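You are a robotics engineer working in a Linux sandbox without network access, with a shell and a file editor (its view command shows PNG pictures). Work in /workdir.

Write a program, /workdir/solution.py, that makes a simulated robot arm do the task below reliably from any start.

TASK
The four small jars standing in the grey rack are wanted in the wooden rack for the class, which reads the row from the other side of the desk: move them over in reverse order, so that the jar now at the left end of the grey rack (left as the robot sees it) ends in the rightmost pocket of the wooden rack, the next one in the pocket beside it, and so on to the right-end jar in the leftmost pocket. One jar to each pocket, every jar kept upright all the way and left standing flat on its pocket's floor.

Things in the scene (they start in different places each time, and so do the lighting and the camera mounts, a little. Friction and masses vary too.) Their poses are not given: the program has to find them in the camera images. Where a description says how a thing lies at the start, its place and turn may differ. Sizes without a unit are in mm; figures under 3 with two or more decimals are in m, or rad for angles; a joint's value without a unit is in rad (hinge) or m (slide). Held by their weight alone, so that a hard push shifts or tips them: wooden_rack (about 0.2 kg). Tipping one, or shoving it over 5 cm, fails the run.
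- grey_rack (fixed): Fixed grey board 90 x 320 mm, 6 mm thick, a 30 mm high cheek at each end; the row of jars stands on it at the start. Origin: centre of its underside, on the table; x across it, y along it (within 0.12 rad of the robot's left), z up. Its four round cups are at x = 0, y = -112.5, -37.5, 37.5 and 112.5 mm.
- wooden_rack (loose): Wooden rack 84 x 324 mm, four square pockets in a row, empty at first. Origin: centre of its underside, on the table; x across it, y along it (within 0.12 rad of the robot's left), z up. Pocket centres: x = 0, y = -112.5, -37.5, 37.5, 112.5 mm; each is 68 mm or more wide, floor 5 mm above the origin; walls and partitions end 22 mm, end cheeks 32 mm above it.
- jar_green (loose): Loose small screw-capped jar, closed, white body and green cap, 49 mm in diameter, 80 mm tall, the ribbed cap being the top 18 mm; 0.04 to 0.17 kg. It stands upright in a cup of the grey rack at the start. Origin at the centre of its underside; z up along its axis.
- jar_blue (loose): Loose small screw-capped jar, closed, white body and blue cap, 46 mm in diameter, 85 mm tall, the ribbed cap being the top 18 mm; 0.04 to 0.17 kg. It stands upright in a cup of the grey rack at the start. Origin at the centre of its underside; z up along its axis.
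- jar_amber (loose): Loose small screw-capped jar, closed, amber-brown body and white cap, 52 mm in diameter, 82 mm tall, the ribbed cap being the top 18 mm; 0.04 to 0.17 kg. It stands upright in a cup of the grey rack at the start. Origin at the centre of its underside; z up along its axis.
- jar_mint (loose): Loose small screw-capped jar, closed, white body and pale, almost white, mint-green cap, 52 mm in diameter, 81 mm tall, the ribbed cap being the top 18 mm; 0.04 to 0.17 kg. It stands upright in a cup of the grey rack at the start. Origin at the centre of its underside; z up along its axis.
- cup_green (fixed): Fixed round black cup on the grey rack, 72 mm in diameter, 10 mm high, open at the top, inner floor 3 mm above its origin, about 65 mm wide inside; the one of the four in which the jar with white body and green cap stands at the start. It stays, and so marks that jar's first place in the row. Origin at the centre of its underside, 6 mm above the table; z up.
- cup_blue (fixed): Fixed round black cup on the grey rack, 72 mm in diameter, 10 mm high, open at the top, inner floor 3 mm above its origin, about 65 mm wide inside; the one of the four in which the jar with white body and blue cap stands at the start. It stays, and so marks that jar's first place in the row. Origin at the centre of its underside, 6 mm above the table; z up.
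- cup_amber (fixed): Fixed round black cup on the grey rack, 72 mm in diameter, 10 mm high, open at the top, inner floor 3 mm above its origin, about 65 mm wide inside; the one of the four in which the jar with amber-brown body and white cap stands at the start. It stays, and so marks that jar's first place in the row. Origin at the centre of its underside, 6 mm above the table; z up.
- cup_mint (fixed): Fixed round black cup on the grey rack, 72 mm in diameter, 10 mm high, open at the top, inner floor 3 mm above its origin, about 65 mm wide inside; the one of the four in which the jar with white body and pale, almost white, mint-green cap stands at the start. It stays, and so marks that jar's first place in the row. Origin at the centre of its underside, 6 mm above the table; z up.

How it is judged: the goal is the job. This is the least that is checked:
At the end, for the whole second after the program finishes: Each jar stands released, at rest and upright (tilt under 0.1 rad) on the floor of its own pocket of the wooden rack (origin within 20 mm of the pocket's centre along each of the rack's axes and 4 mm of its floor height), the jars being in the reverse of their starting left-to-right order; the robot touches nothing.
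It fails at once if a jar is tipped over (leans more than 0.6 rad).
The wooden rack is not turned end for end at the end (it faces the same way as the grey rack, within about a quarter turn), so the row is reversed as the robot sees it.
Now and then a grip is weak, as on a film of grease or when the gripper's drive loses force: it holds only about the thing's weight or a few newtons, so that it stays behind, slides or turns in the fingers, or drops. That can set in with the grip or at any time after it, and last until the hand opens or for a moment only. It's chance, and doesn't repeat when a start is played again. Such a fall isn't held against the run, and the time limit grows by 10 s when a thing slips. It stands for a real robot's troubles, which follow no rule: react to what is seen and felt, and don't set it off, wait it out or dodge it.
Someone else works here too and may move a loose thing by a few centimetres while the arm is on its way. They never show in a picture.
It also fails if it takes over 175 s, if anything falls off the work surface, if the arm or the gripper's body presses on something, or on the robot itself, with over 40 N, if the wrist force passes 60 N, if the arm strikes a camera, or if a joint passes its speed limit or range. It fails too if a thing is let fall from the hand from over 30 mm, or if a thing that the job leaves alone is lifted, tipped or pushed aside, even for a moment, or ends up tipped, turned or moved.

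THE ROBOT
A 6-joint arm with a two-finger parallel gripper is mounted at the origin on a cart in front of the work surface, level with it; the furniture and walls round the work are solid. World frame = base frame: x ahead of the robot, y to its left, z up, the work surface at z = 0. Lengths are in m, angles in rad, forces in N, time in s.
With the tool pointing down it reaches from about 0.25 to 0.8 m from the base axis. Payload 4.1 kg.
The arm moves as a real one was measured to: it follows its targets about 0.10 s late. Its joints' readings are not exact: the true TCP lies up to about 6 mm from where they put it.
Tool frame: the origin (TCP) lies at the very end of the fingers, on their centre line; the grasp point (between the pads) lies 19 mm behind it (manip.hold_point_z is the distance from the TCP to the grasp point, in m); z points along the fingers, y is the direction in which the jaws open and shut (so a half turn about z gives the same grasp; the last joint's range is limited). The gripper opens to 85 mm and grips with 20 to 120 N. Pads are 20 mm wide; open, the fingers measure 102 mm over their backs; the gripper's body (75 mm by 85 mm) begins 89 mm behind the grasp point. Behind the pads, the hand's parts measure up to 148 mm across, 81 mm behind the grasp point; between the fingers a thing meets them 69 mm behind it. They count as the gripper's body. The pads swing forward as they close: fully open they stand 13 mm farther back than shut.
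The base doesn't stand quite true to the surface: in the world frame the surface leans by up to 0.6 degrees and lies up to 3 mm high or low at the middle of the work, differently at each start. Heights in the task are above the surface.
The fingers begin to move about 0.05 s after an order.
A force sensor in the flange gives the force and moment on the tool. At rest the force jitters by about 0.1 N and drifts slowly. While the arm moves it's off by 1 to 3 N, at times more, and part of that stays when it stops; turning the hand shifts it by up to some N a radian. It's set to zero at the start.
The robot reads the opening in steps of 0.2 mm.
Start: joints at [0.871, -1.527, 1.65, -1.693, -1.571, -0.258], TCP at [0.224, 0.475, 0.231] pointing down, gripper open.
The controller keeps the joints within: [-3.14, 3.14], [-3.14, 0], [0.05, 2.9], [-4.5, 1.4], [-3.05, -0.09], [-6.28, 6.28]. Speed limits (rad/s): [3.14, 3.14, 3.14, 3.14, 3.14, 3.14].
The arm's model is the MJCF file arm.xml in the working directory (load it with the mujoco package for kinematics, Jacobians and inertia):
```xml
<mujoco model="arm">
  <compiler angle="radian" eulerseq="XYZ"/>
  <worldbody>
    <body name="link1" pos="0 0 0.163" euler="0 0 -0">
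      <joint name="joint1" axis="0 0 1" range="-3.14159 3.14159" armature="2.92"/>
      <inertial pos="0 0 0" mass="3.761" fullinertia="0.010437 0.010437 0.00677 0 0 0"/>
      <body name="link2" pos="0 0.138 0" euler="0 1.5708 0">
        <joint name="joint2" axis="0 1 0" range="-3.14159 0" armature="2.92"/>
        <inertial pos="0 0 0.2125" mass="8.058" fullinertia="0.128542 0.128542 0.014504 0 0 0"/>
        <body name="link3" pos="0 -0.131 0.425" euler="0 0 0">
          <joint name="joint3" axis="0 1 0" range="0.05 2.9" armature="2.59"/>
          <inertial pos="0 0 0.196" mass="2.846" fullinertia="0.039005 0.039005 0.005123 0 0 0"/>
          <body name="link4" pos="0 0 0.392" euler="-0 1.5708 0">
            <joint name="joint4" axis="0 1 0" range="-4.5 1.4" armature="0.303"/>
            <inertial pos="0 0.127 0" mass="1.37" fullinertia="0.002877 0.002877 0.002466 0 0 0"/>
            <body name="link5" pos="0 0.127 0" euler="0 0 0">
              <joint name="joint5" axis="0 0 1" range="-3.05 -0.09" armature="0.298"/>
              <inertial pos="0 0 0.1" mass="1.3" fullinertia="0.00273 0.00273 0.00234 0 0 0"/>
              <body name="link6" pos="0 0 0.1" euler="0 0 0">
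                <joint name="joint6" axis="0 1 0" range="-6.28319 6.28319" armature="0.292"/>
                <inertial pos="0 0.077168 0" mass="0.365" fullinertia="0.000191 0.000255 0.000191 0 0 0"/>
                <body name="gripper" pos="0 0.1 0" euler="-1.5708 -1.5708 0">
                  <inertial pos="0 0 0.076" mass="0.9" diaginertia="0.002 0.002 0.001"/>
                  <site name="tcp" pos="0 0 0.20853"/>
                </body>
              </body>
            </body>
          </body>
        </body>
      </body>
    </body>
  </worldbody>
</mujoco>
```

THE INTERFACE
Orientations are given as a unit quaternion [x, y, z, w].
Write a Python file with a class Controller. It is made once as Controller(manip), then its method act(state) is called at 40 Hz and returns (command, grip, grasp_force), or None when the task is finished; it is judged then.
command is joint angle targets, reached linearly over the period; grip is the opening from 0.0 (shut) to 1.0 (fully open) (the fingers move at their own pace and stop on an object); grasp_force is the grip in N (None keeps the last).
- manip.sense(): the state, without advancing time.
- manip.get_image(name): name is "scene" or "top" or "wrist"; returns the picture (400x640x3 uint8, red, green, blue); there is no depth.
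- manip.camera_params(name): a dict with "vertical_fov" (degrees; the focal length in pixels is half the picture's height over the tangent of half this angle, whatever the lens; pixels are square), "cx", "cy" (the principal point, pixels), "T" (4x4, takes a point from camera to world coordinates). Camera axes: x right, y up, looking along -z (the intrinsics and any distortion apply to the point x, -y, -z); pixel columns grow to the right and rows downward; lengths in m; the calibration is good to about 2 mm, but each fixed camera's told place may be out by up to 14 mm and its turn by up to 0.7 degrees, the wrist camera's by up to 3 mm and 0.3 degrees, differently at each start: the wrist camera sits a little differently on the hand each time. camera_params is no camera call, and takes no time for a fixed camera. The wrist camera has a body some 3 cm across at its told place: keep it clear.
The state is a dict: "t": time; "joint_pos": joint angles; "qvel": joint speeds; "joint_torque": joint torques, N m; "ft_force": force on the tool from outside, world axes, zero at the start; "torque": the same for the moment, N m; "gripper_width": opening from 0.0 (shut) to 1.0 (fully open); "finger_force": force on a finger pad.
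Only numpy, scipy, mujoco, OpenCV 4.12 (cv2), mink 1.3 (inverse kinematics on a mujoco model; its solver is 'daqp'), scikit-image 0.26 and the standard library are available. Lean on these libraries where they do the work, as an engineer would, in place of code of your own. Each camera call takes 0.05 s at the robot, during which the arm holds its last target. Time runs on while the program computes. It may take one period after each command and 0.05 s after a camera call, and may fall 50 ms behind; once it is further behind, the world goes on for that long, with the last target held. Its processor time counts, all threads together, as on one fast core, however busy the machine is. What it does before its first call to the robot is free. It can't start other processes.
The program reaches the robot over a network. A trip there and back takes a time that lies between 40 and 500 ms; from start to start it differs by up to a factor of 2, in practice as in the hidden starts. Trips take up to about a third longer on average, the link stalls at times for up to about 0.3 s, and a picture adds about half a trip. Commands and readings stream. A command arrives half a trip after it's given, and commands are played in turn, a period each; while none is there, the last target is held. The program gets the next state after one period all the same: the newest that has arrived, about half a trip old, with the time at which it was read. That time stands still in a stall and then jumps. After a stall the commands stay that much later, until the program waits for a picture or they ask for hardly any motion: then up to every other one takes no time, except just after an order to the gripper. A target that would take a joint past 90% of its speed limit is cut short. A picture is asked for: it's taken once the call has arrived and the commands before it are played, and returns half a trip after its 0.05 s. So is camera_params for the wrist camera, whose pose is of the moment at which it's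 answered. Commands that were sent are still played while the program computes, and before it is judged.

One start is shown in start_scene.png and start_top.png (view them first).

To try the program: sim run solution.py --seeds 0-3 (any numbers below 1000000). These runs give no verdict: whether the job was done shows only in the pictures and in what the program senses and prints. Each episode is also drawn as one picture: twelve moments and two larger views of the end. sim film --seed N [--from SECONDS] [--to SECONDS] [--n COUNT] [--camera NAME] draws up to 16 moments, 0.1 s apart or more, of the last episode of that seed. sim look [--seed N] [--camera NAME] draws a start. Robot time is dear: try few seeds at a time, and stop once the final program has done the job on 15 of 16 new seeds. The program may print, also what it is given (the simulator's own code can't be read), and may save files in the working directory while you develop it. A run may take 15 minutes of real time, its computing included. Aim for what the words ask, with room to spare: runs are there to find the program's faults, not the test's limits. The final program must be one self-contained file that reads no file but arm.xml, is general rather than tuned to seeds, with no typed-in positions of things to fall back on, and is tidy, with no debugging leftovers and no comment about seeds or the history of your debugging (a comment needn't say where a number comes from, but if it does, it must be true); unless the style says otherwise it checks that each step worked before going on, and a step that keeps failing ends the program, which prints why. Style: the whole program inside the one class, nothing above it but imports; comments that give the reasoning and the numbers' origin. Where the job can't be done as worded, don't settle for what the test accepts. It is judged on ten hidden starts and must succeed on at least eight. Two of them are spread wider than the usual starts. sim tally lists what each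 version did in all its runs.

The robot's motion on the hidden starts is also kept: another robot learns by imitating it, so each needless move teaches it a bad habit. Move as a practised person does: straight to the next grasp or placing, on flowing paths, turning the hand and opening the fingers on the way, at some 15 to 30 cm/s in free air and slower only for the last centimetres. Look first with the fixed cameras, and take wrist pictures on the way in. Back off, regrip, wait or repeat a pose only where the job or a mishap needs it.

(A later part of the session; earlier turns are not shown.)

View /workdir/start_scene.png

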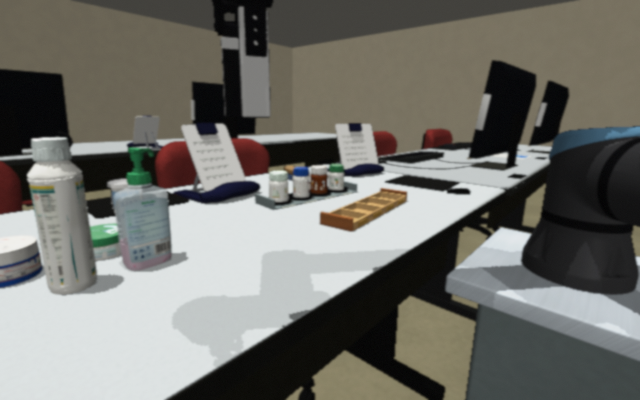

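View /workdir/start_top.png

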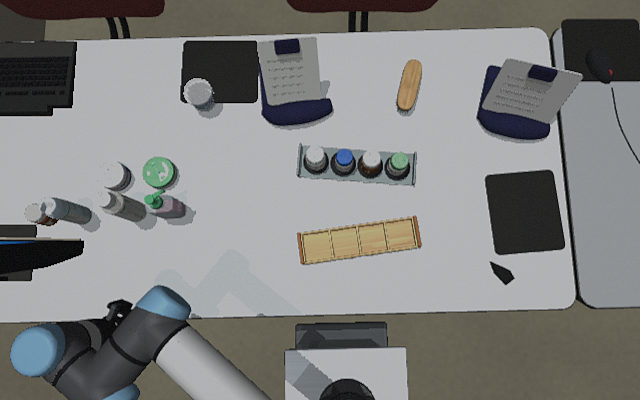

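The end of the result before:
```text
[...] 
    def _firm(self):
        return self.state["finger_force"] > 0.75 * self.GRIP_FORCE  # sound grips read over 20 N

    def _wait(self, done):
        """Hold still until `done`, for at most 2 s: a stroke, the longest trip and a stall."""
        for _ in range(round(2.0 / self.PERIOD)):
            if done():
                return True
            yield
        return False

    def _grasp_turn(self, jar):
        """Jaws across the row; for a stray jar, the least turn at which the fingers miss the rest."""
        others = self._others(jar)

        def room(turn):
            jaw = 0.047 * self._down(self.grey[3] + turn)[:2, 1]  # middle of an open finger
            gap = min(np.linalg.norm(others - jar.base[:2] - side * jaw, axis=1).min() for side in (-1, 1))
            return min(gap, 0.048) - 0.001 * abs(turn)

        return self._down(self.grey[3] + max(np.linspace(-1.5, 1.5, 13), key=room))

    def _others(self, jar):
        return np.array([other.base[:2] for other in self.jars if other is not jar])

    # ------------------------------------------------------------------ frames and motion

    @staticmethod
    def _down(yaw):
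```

```bash
cd /workdir; python - <<'E'
from dev.ed import *
between("        if not (yield from self._move(self._carry_path","    def _place",'''        while (yield from self._move(self._carry_path(jar, goal), self._down(self.wood[3]), until=trouble)):
            view = None if self._empty() else (yield from self._look())
            if self._empty():
                self._note_drop(jar)
                return False
            slid = max(0.0, jar.base[2] - self._fit_held(view, jar)[2] - start[2])
            if self._firm() and slid < 0.015:  # only a moment's weakness, and the pads still bear
                continue
            print(f"The grip on {jar.name} is poor; setting it back to grip anew.")
            # The floor here is known to about 9 mm only, which matters if the jar cannot slide.
            yield from self._lower(start + slid * self.UP, rot, 0.011 if self._firm() else 0.002)
            if self._empty():
                self._note_drop(jar)
            yield from self._release(jar)
            return False
        return True

''')
rep("points = [start + 0.03 * self.UP, top,","points = [0.6 * start + 0.4 * top, top,")
rep("                    jar.placed = True\n","")
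rep("jar.base, jar.placed = spot, True","jar.base = spot")
rep(" placed=False,","")
rep("if jar.placed:","if self._in_pocket(jar):")
rep('''                yield from self._transfer(jar)

    def _in_pocket''','''                yield from self._transfer(jar)
        if self.pos[2] < self.HOVER - 0.01:
            yield from self._move([[*self.pos[:2], self.HOVER]])

    def _in_pocket''')
rep("# the force builds up within about 0.1 s","# time for the force to build up")
save()
E
grep -n placed solution.py; sim run solution.py --seeds 100-103 | tee dev/final.txt
cat > dev/ends.py <<'E'
import sys,glob,cv2,numpy as np,os
R=[]
for s in sys.argv[1:]:
    im=cv2.imread(max(glob.glob(f'pics/film_*_{s}.png'),key=os.path.getmtime))
    a=cv2.resize(im[65:165,70:250],(810,450),interpolation=cv2.INTER_CUBIC); cv2.putText(a,s+' start',(10,30),0,1,(0,255,255),2)
    R.append(np.hstack([a,im[675:,100:500],im[675:,700:1100]]))
cv2.imwrite('dev/ends.png',np.vstack(R))
E
python dev/ends.py 100 101 102 103
```

View /workdir/dev/ends.png

```text
seed 100: ran (32.57 s, 0.64 s of it while the program computed)
  peaks (forces smoothed over 0.04 s; joint_speed as a share of its limit): {'wrist_N': 13.08, 'joint_speed': 0.28}
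  printed:
    Done: the four jars stand in the wooden rack in reverse order.
seed 101: ran (33.41 s, 0.64 s of it while the program computed)
  peaks (forces smoothed over 0.04 s; joint_speed as a share of its limit): {'wrist_N': 20.32, 'joint_speed': 0.28}
  printed:
    Done: the four jars stand in the wooden rack in reverse order.
seed 102: ran (37.87 s, 0.66 s of it while the program computed)
  peaks (forces smoothed over 0.04 s; joint_speed as a share of its limit): {'wrist_N': 18.93, 'joint_speed': 0.3}; upsets: ['wooden_rack was moved 26 mm at 4.1 s']
  printed:
    Done: the four jars stand in the wooden rack in reverse order.
seed 103: ran (33.09 s, 0.66 s of it while the program computed)
  peaks (forces smoothed over 0.04 s; joint_speed as a share of its limit): {'wrist_N': 19.58, 'joint_speed': 0.29}; upsets: ['wooden_rack was moved 18 mm at 3.1 s']
  printed:
    Done: the four jars stand in the wooden rack in reverse order.
seed 100 drawn, picture: /workdir/pics/film_21_100.png
seed 101 drawn, picture: /workdir/pics/film_21_101.png
seed 102 drawn, picture: /workdir/pics/film_21_102.png
seed 103 drawn, picture: /workdir/pics/film_21_103.png
4 run
```

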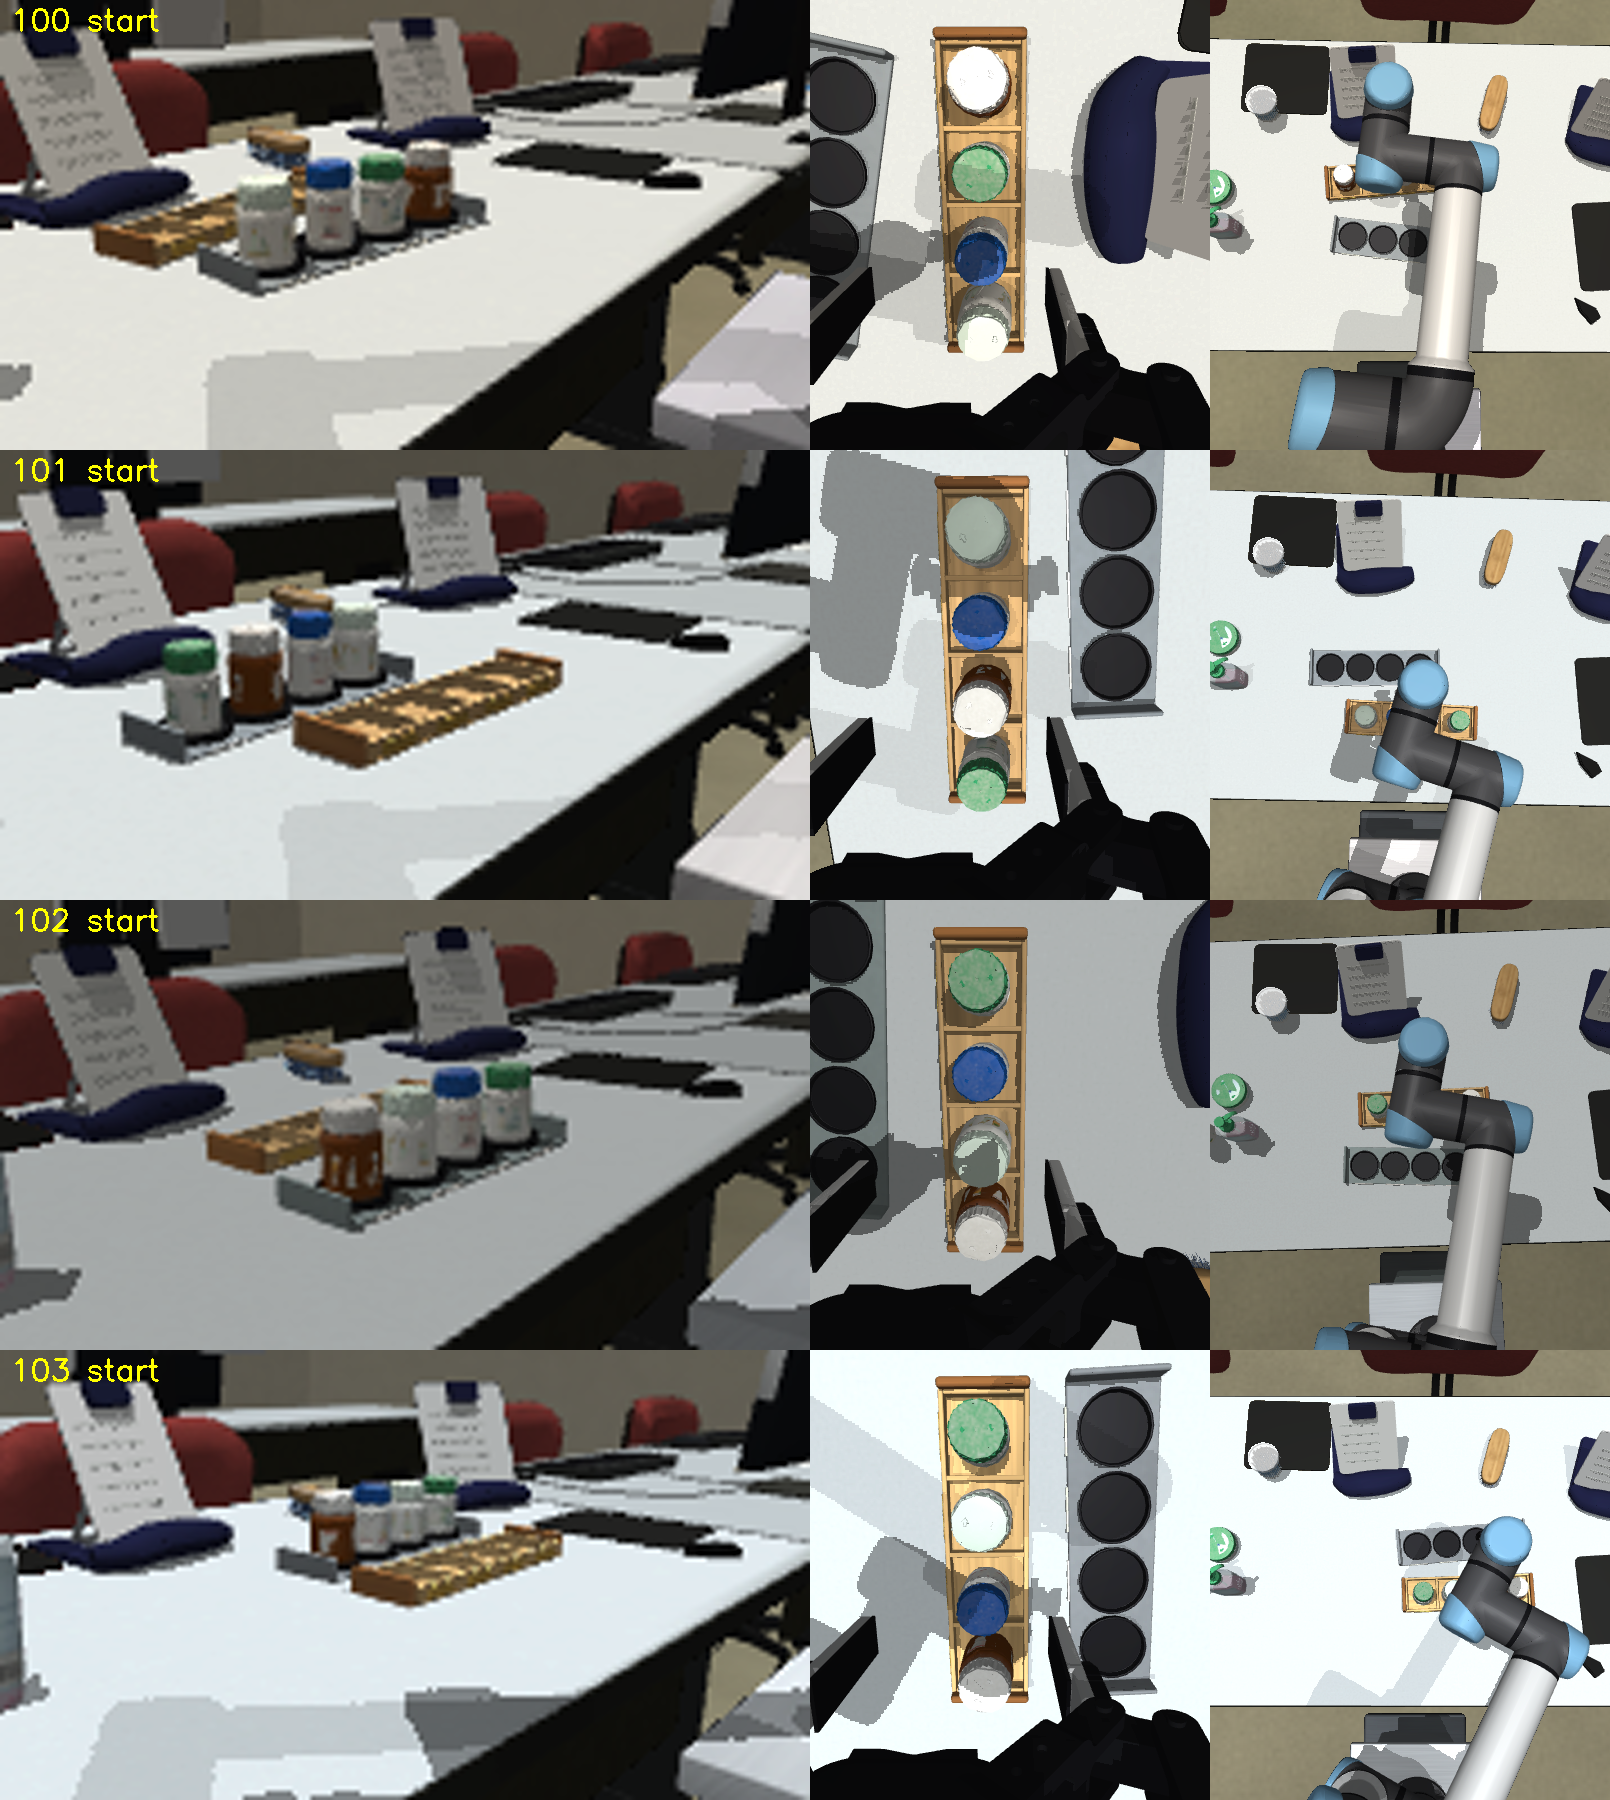

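```bash
cd /workdir; python - <<'E'
import pickle,cv2,numpy as np
from dev.top import project
L=pickle.load(open('dev/p1_583.pkl','rb')); top,sc=L[0],L[1]
im=cv2.resize(sc[1],None,fx=2.5,fy=2.5)
c=top[2]; f=200/np.tan(np.radians(c['vertical_fov'])/2)
for n,(u,v) in dict(pump=(143,194),white=(93,192),clip=(281,31),rest=(290,115)).items():
    d=c['T'][:3,:3]@[(u-c['cx'])/f,-(v-c['cy'])/f,-1]
    for z in (.03,.1,.15,.2):
        p=c['T'][:3,3]+d*(z-c['T'][2,3])/d[2]; q=(project(sc[2],p)*2.5).astype(int); print(n,p.round(3))
        cv2.circle(im,tuple(map(int,q)),3,(255,0,0),-1); cv2.putText(im,f'{n}{z}',tuple(map(int,q+5)),0,.5,(255,255,0))
cv2.imwrite('dev/a.png',im[...,::-1])
E
```

View /workdir/dev/a.png

```text
pump [0.54  0.525 0.03 ]
pump [0.529 0.499 0.1  ]
pump [0.522 0.48  0.15 ]
pump [0.514 0.462 0.2  ]
white [0.548 0.658 0.03 ]
white [0.537 0.625 0.1  ]
white [0.529 0.601 0.15 ]
white [0.521 0.577 0.2  ]
clip [0.99  0.156 0.03 ]
clip [0.955 0.149 0.1  ]
clip [0.93  0.145 0.15 ]
clip [0.905 0.141 0.2  ]
rest [0.749 0.133 0.03 ]
rest [0.727 0.128 0.1  ]
rest [0.711 0.124 0.15 ]
rest [0.696 0.121 0.2  ]
```

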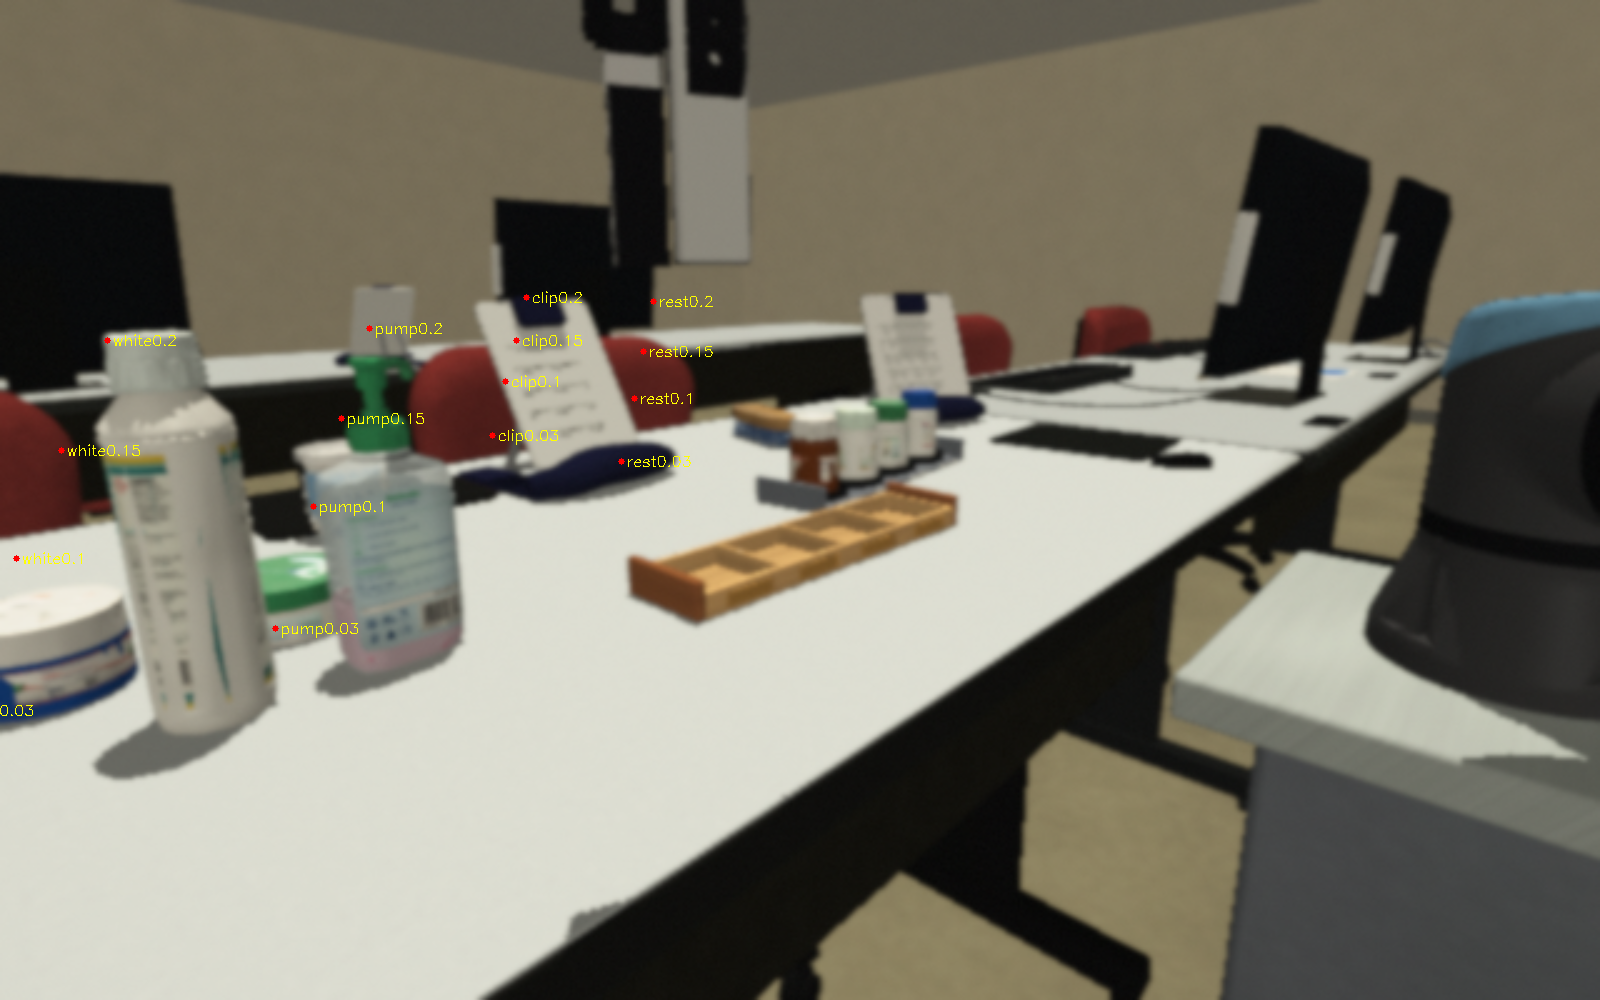

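```bash
cd /workdir; sim run solution.py --seeds 104-107 | tee -a dev/final.txt | grep -v drawn; python dev/ends.py 104 105 106 107
```

View /workdir/dev/ends.png

```text
seed 104: ran (36.77 s, 0.59 s of it while the program computed)
  peaks (forces smoothed over 0.04 s; joint_speed as a share of its limit): {'wrist_N': 13.33, 'joint_speed': 0.29}
  printed:
    The grip on jar 4 (blue cap) is poor; setting it back to grip anew.
    Done: the four jars stand in the wooden rack in reverse order.
seed 105: ran (41.88 s, 0.58 s of it while the program computed)
  peaks (forces smoothed over 0.04 s; joint_speed as a share of its limit): {'wrist_N': 14.14, 'joint_speed': 0.27}; upsets: ['wooden_rack was moved 29 mm at 6.3 s']
  printed:
    Done: the four jars stand in the wooden rack in reverse order.
seed 106: ran (37.63 s, 0.58 s of it while the program computed)
  peaks (forces smoothed over 0.04 s; joint_speed as a share of its limit): {'wrist_N': 26.92, 'joint_speed': 0.3}
  printed:
    The grip on jar 2 (white cap) is poor; setting it back to grip anew.
    Done: the four jars stand in the wooden rack in reverse order.
seed 107: ran (40.38 s, 0.62 s of it while the program computed)
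  peaks (forces smoothed over 0.04 s; joint_speed as a share of its limit): {'wrist_N': 15.57, 'joint_speed': 0.32}
  printed:
    The grip on jar 3 (white cap) is poor; setting it back to grip anew.
    Done: the four jars stand in the wooden rack in reverse order.
4 run
```

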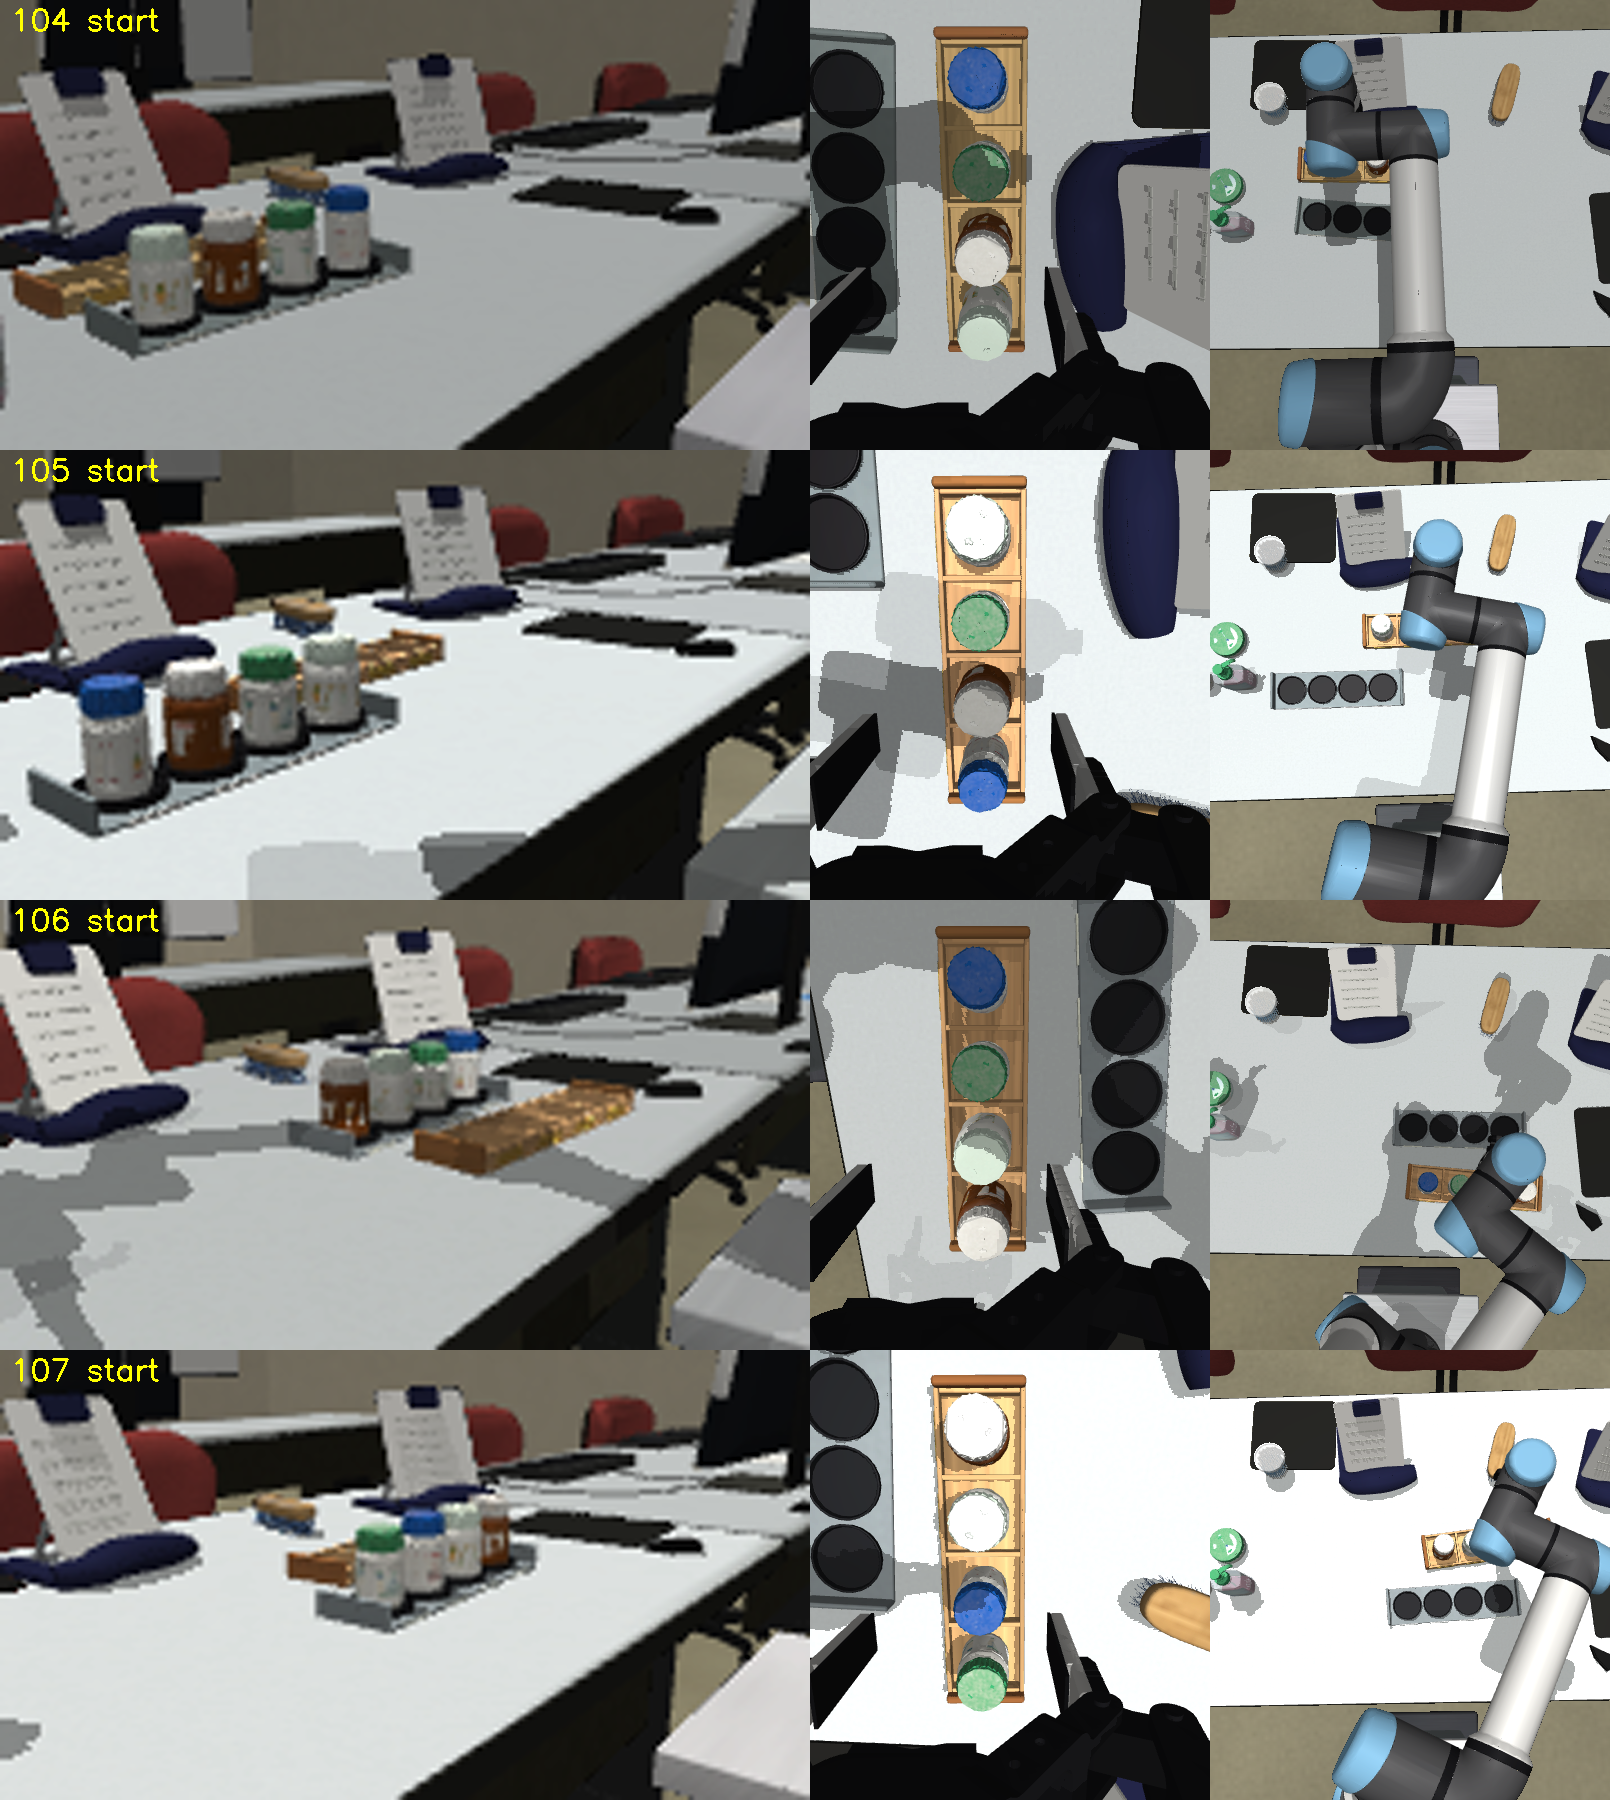

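```bash
cd /workdir; sim run solution.py --seeds 108-111 | tee -a dev/final.txt | grep -v drawn; python dev/ends.py 108 109 110 111
```

View /workdir/dev/ends.png

```text
seed 108: ran (33.85 s, 0.64 s of it while the program computed)
  peaks (forces smoothed over 0.04 s; joint_speed as a share of its limit): {'wrist_N': 12.79, 'joint_speed': 0.3}; upsets: ['wooden_rack was moved 27 mm at 4.1 s']
  printed:
    Done: the four jars stand in the wooden rack in reverse order.
seed 109: ran (43.53 s, 0.72 s of it while the program computed)
  peaks (forces smoothed over 0.04 s; joint_speed as a share of its limit): {'wrist_N': 28.94, 'joint_speed': 0.29}
  printed:
    The grip on jar 2 (green cap) is poor; setting it back to grip anew.
    Done: the four jars stand in the wooden rack in reverse order.
seed 110: ran (42.03 s, 0.64 s of it while the program computed)
  peaks (forces smoothed over 0.04 s; joint_speed as a share of its limit): {'wrist_N': 22.41, 'joint_speed': 0.28}
  printed:
    The grip on jar 4 (green cap) is poor; setting it back to grip anew.
    Done: the four jars stand in the wooden rack in reverse order.
seed 111: ran (36.87 s, 0.66 s of it while the program computed)
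  peaks (forces smoothed over 0.04 s; joint_speed as a share of its limit): {'wrist_N': 13.24, 'joint_speed': 0.32}
  printed:
    Done: the four jars stand in the wooden rack in reverse order.
4 run
```

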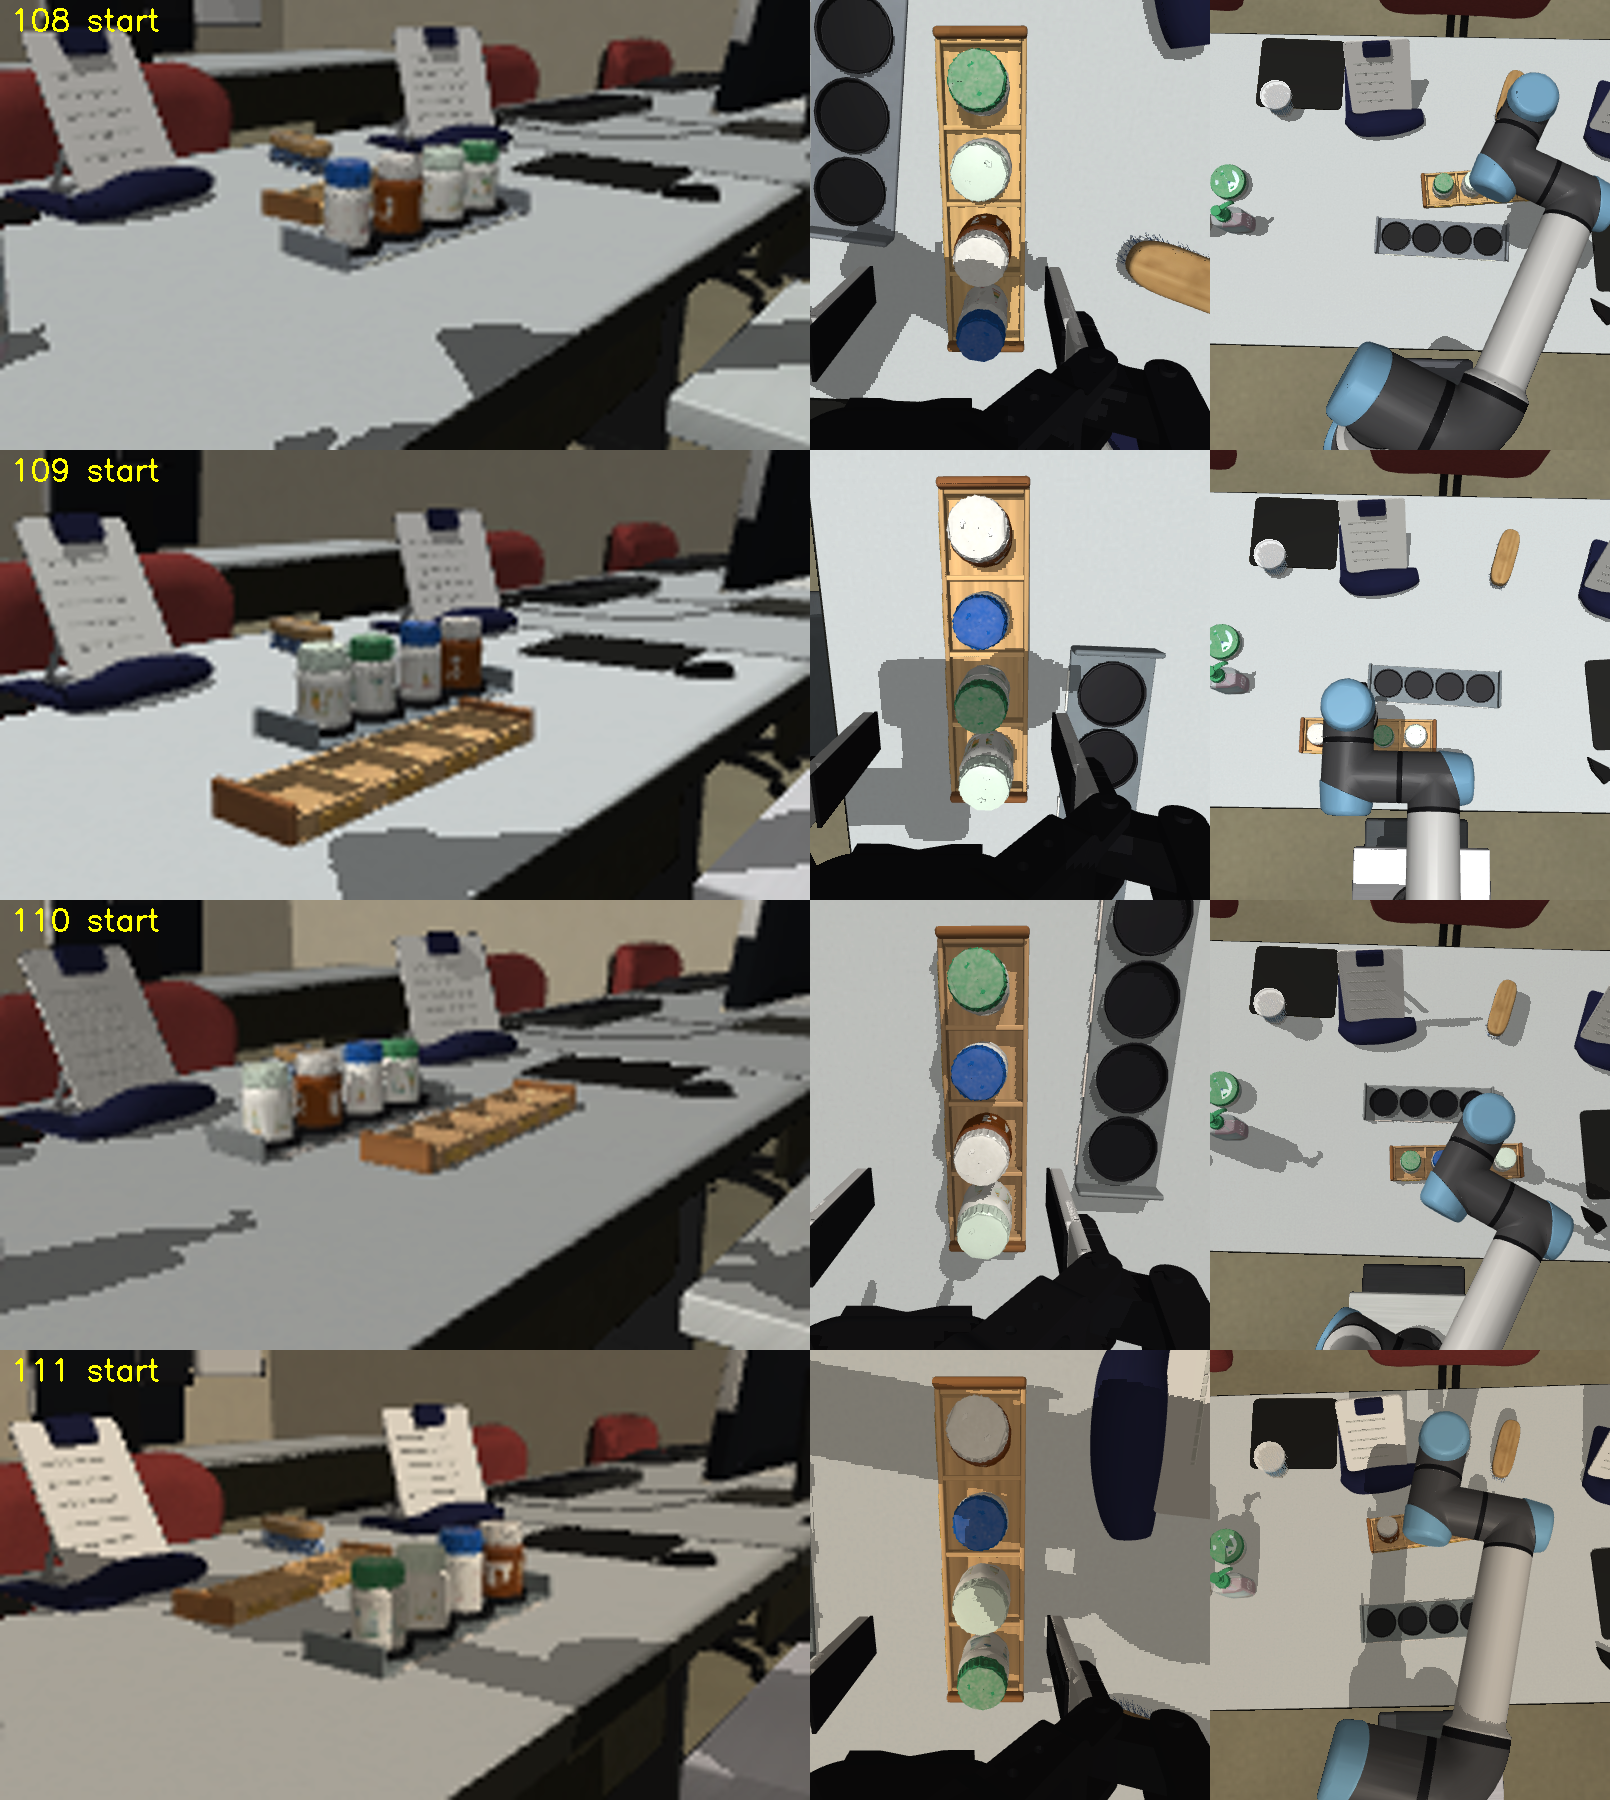

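```bash
cd /workdir; sim run solution.py --seeds 112-115 | tee -a dev/final.txt | grep -v drawn; python dev/ends.py 112 113 114 115; sim tally | tail -30
```

View /workdir/dev/ends.png

```text
seed 112: ran (33.87 s, 0.63 s of it while the program computed)
  peaks (forces smoothed over 0.04 s; joint_speed as a share of its limit): {'wrist_N': 13.85, 'joint_speed': 0.27}
  printed:
    Done: the four jars stand in the wooden rack in reverse order.
seed 113: ran (42.63 s, 0.62 s of it while the program computed)
  peaks (forces smoothed over 0.04 s; joint_speed as a share of its limit): {'wrist_N': 13.46, 'joint_speed': 0.3}
  printed:
    The grip on jar 3 (white cap) is poor; setting it back to grip anew.
    Done: the four jars stand in the wooden rack in reverse order.
seed 114: ran (34.33 s, 0.64 s of it while the program computed)
  peaks (forces smoothed over 0.04 s; joint_speed as a share of its limit): {'wrist_N': 25.25, 'joint_speed': 0.3}
  printed:
    Done: the four jars stand in the wooden rack in reverse order.
seed 115: ran (38.06 s, 0.66 s of it while the program computed)
  peaks (forces smoothed over 0.04 s; joint_speed as a share of its limit): {'wrist_N': 19.03, 'joint_speed': 0.28}
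  printed:
    Done: the four jars stand in the wooden rack in reverse order.
4 run
version 1, dev/probe0.py: 1 runs, on seeds 1; peak wrist force 0 N, highest fall 0 mm
version 2, dev/probe1.py: 2 runs, on seeds 1-2; peak wrist force 1 N, highest fall 0 mm
version 3, dev/dbg.py: 2 runs, on seeds 2-3; peak wrist force 56 N, highest fall 0 mm
version 4, dev/dbg.py: 2 runs, on seeds 4-5; peak wrist force 32 N, highest fall 8 mm
version 5, dev/dbg.py: 4 runs, on seeds 6-9; peak wrist force 39 N, highest fall 0 mm
version 6, dev/dbg.py: 2 runs, on seeds 7,9; peak wrist force 22 N, highest fall 48 mm
version 7, dev/dbg.py: 4 runs, on seeds 10-13; peak wrist force 34 N, highest fall 0 mm
version 8, solution.py as it stands: 16 runs, on seeds 100-115; peak wrist force 29 N, highest fall 0 mm
```

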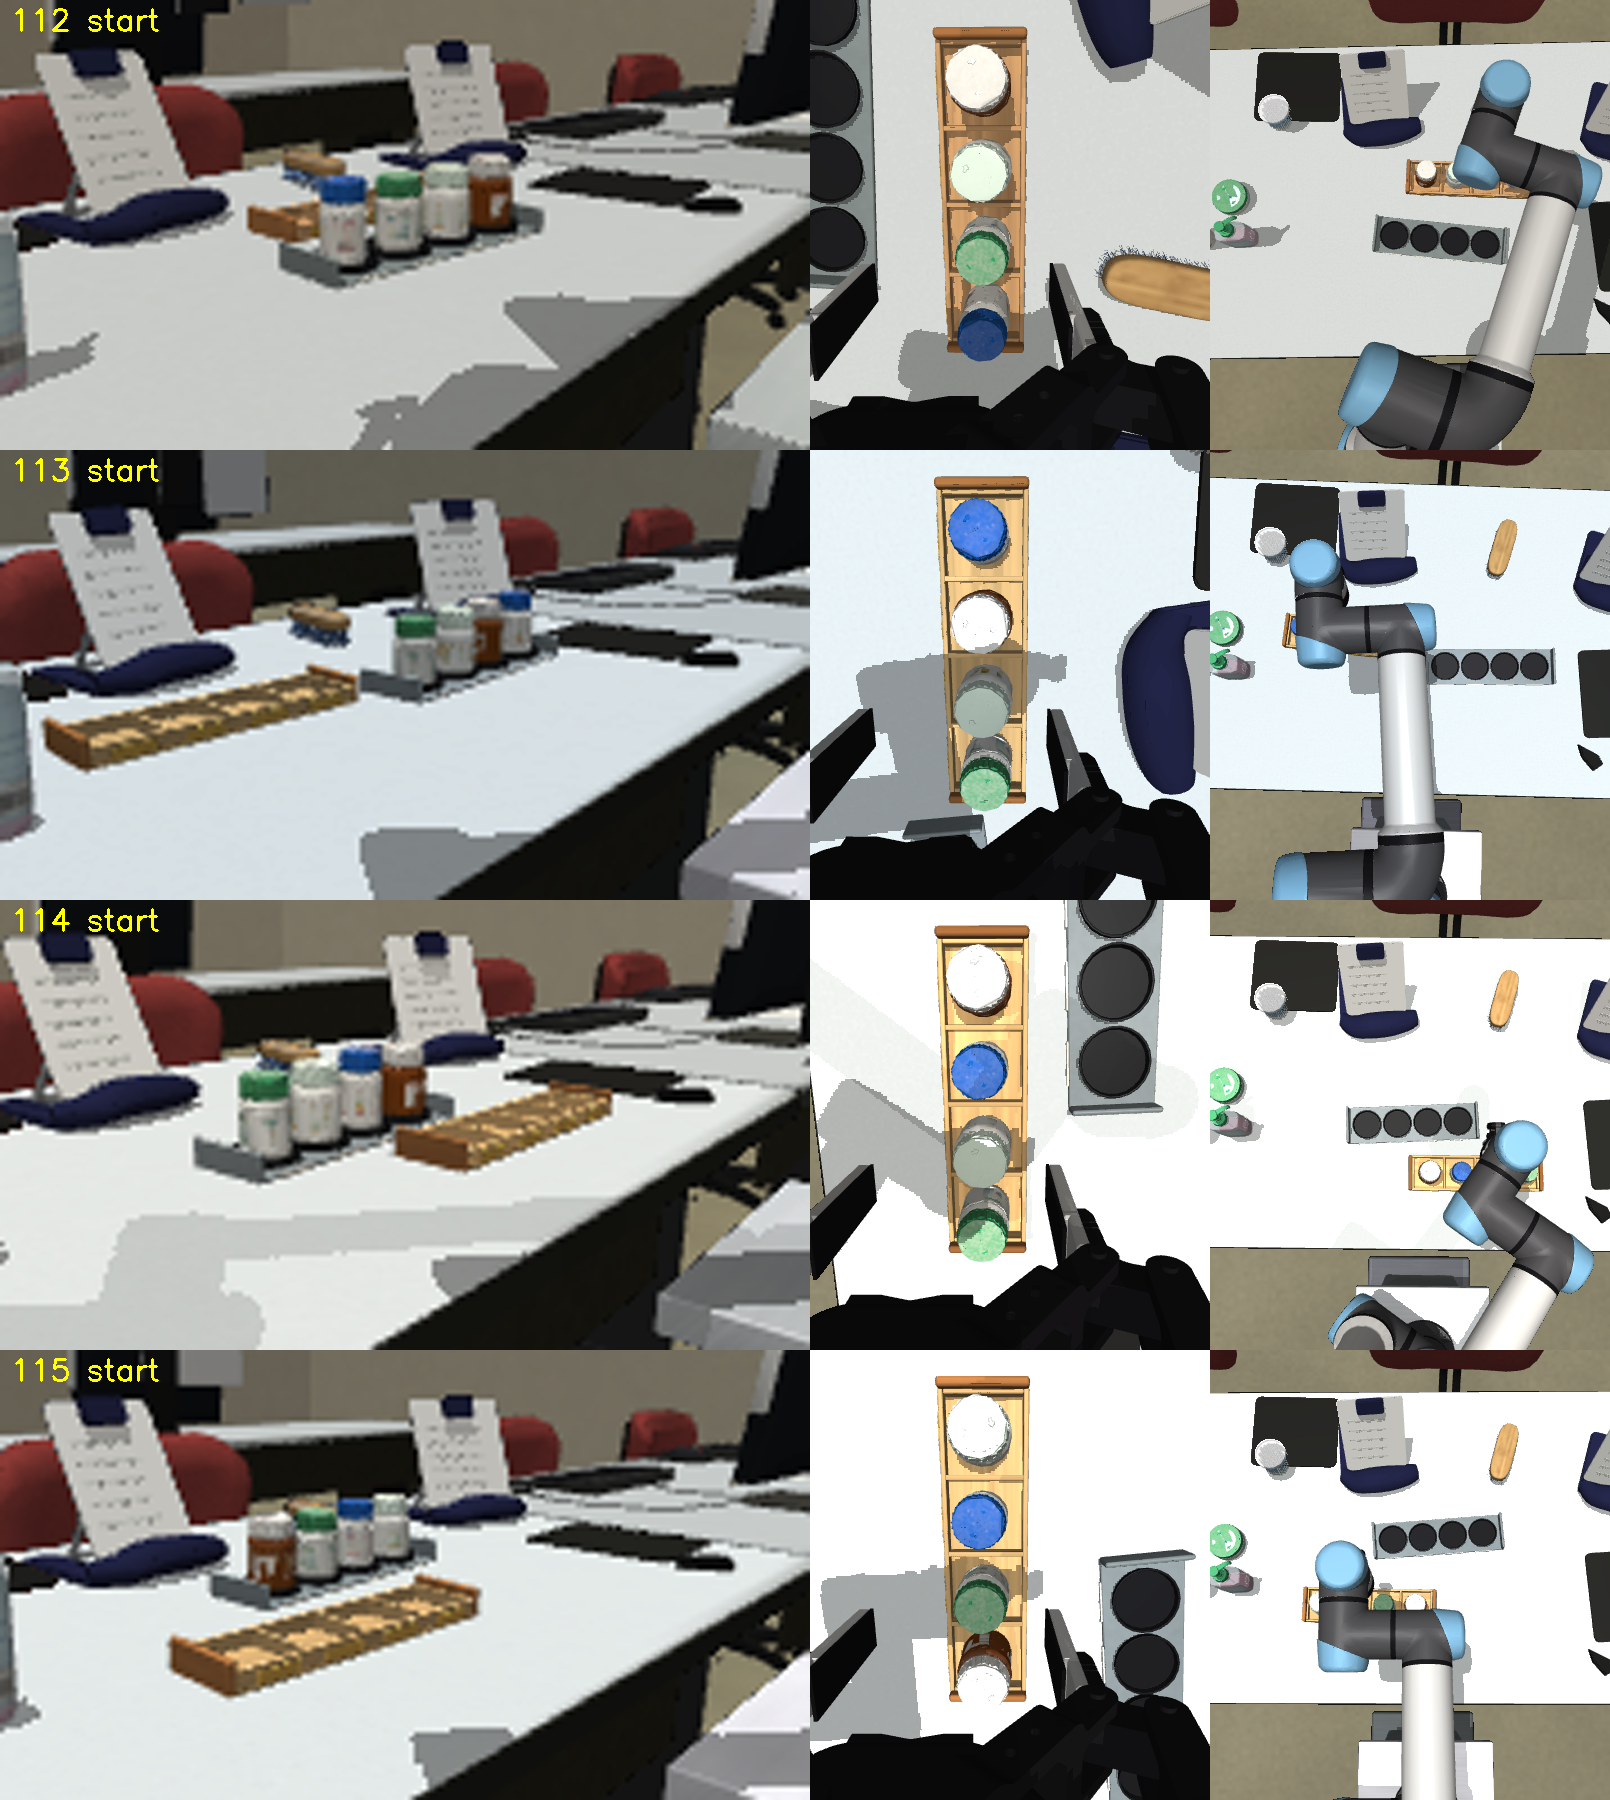

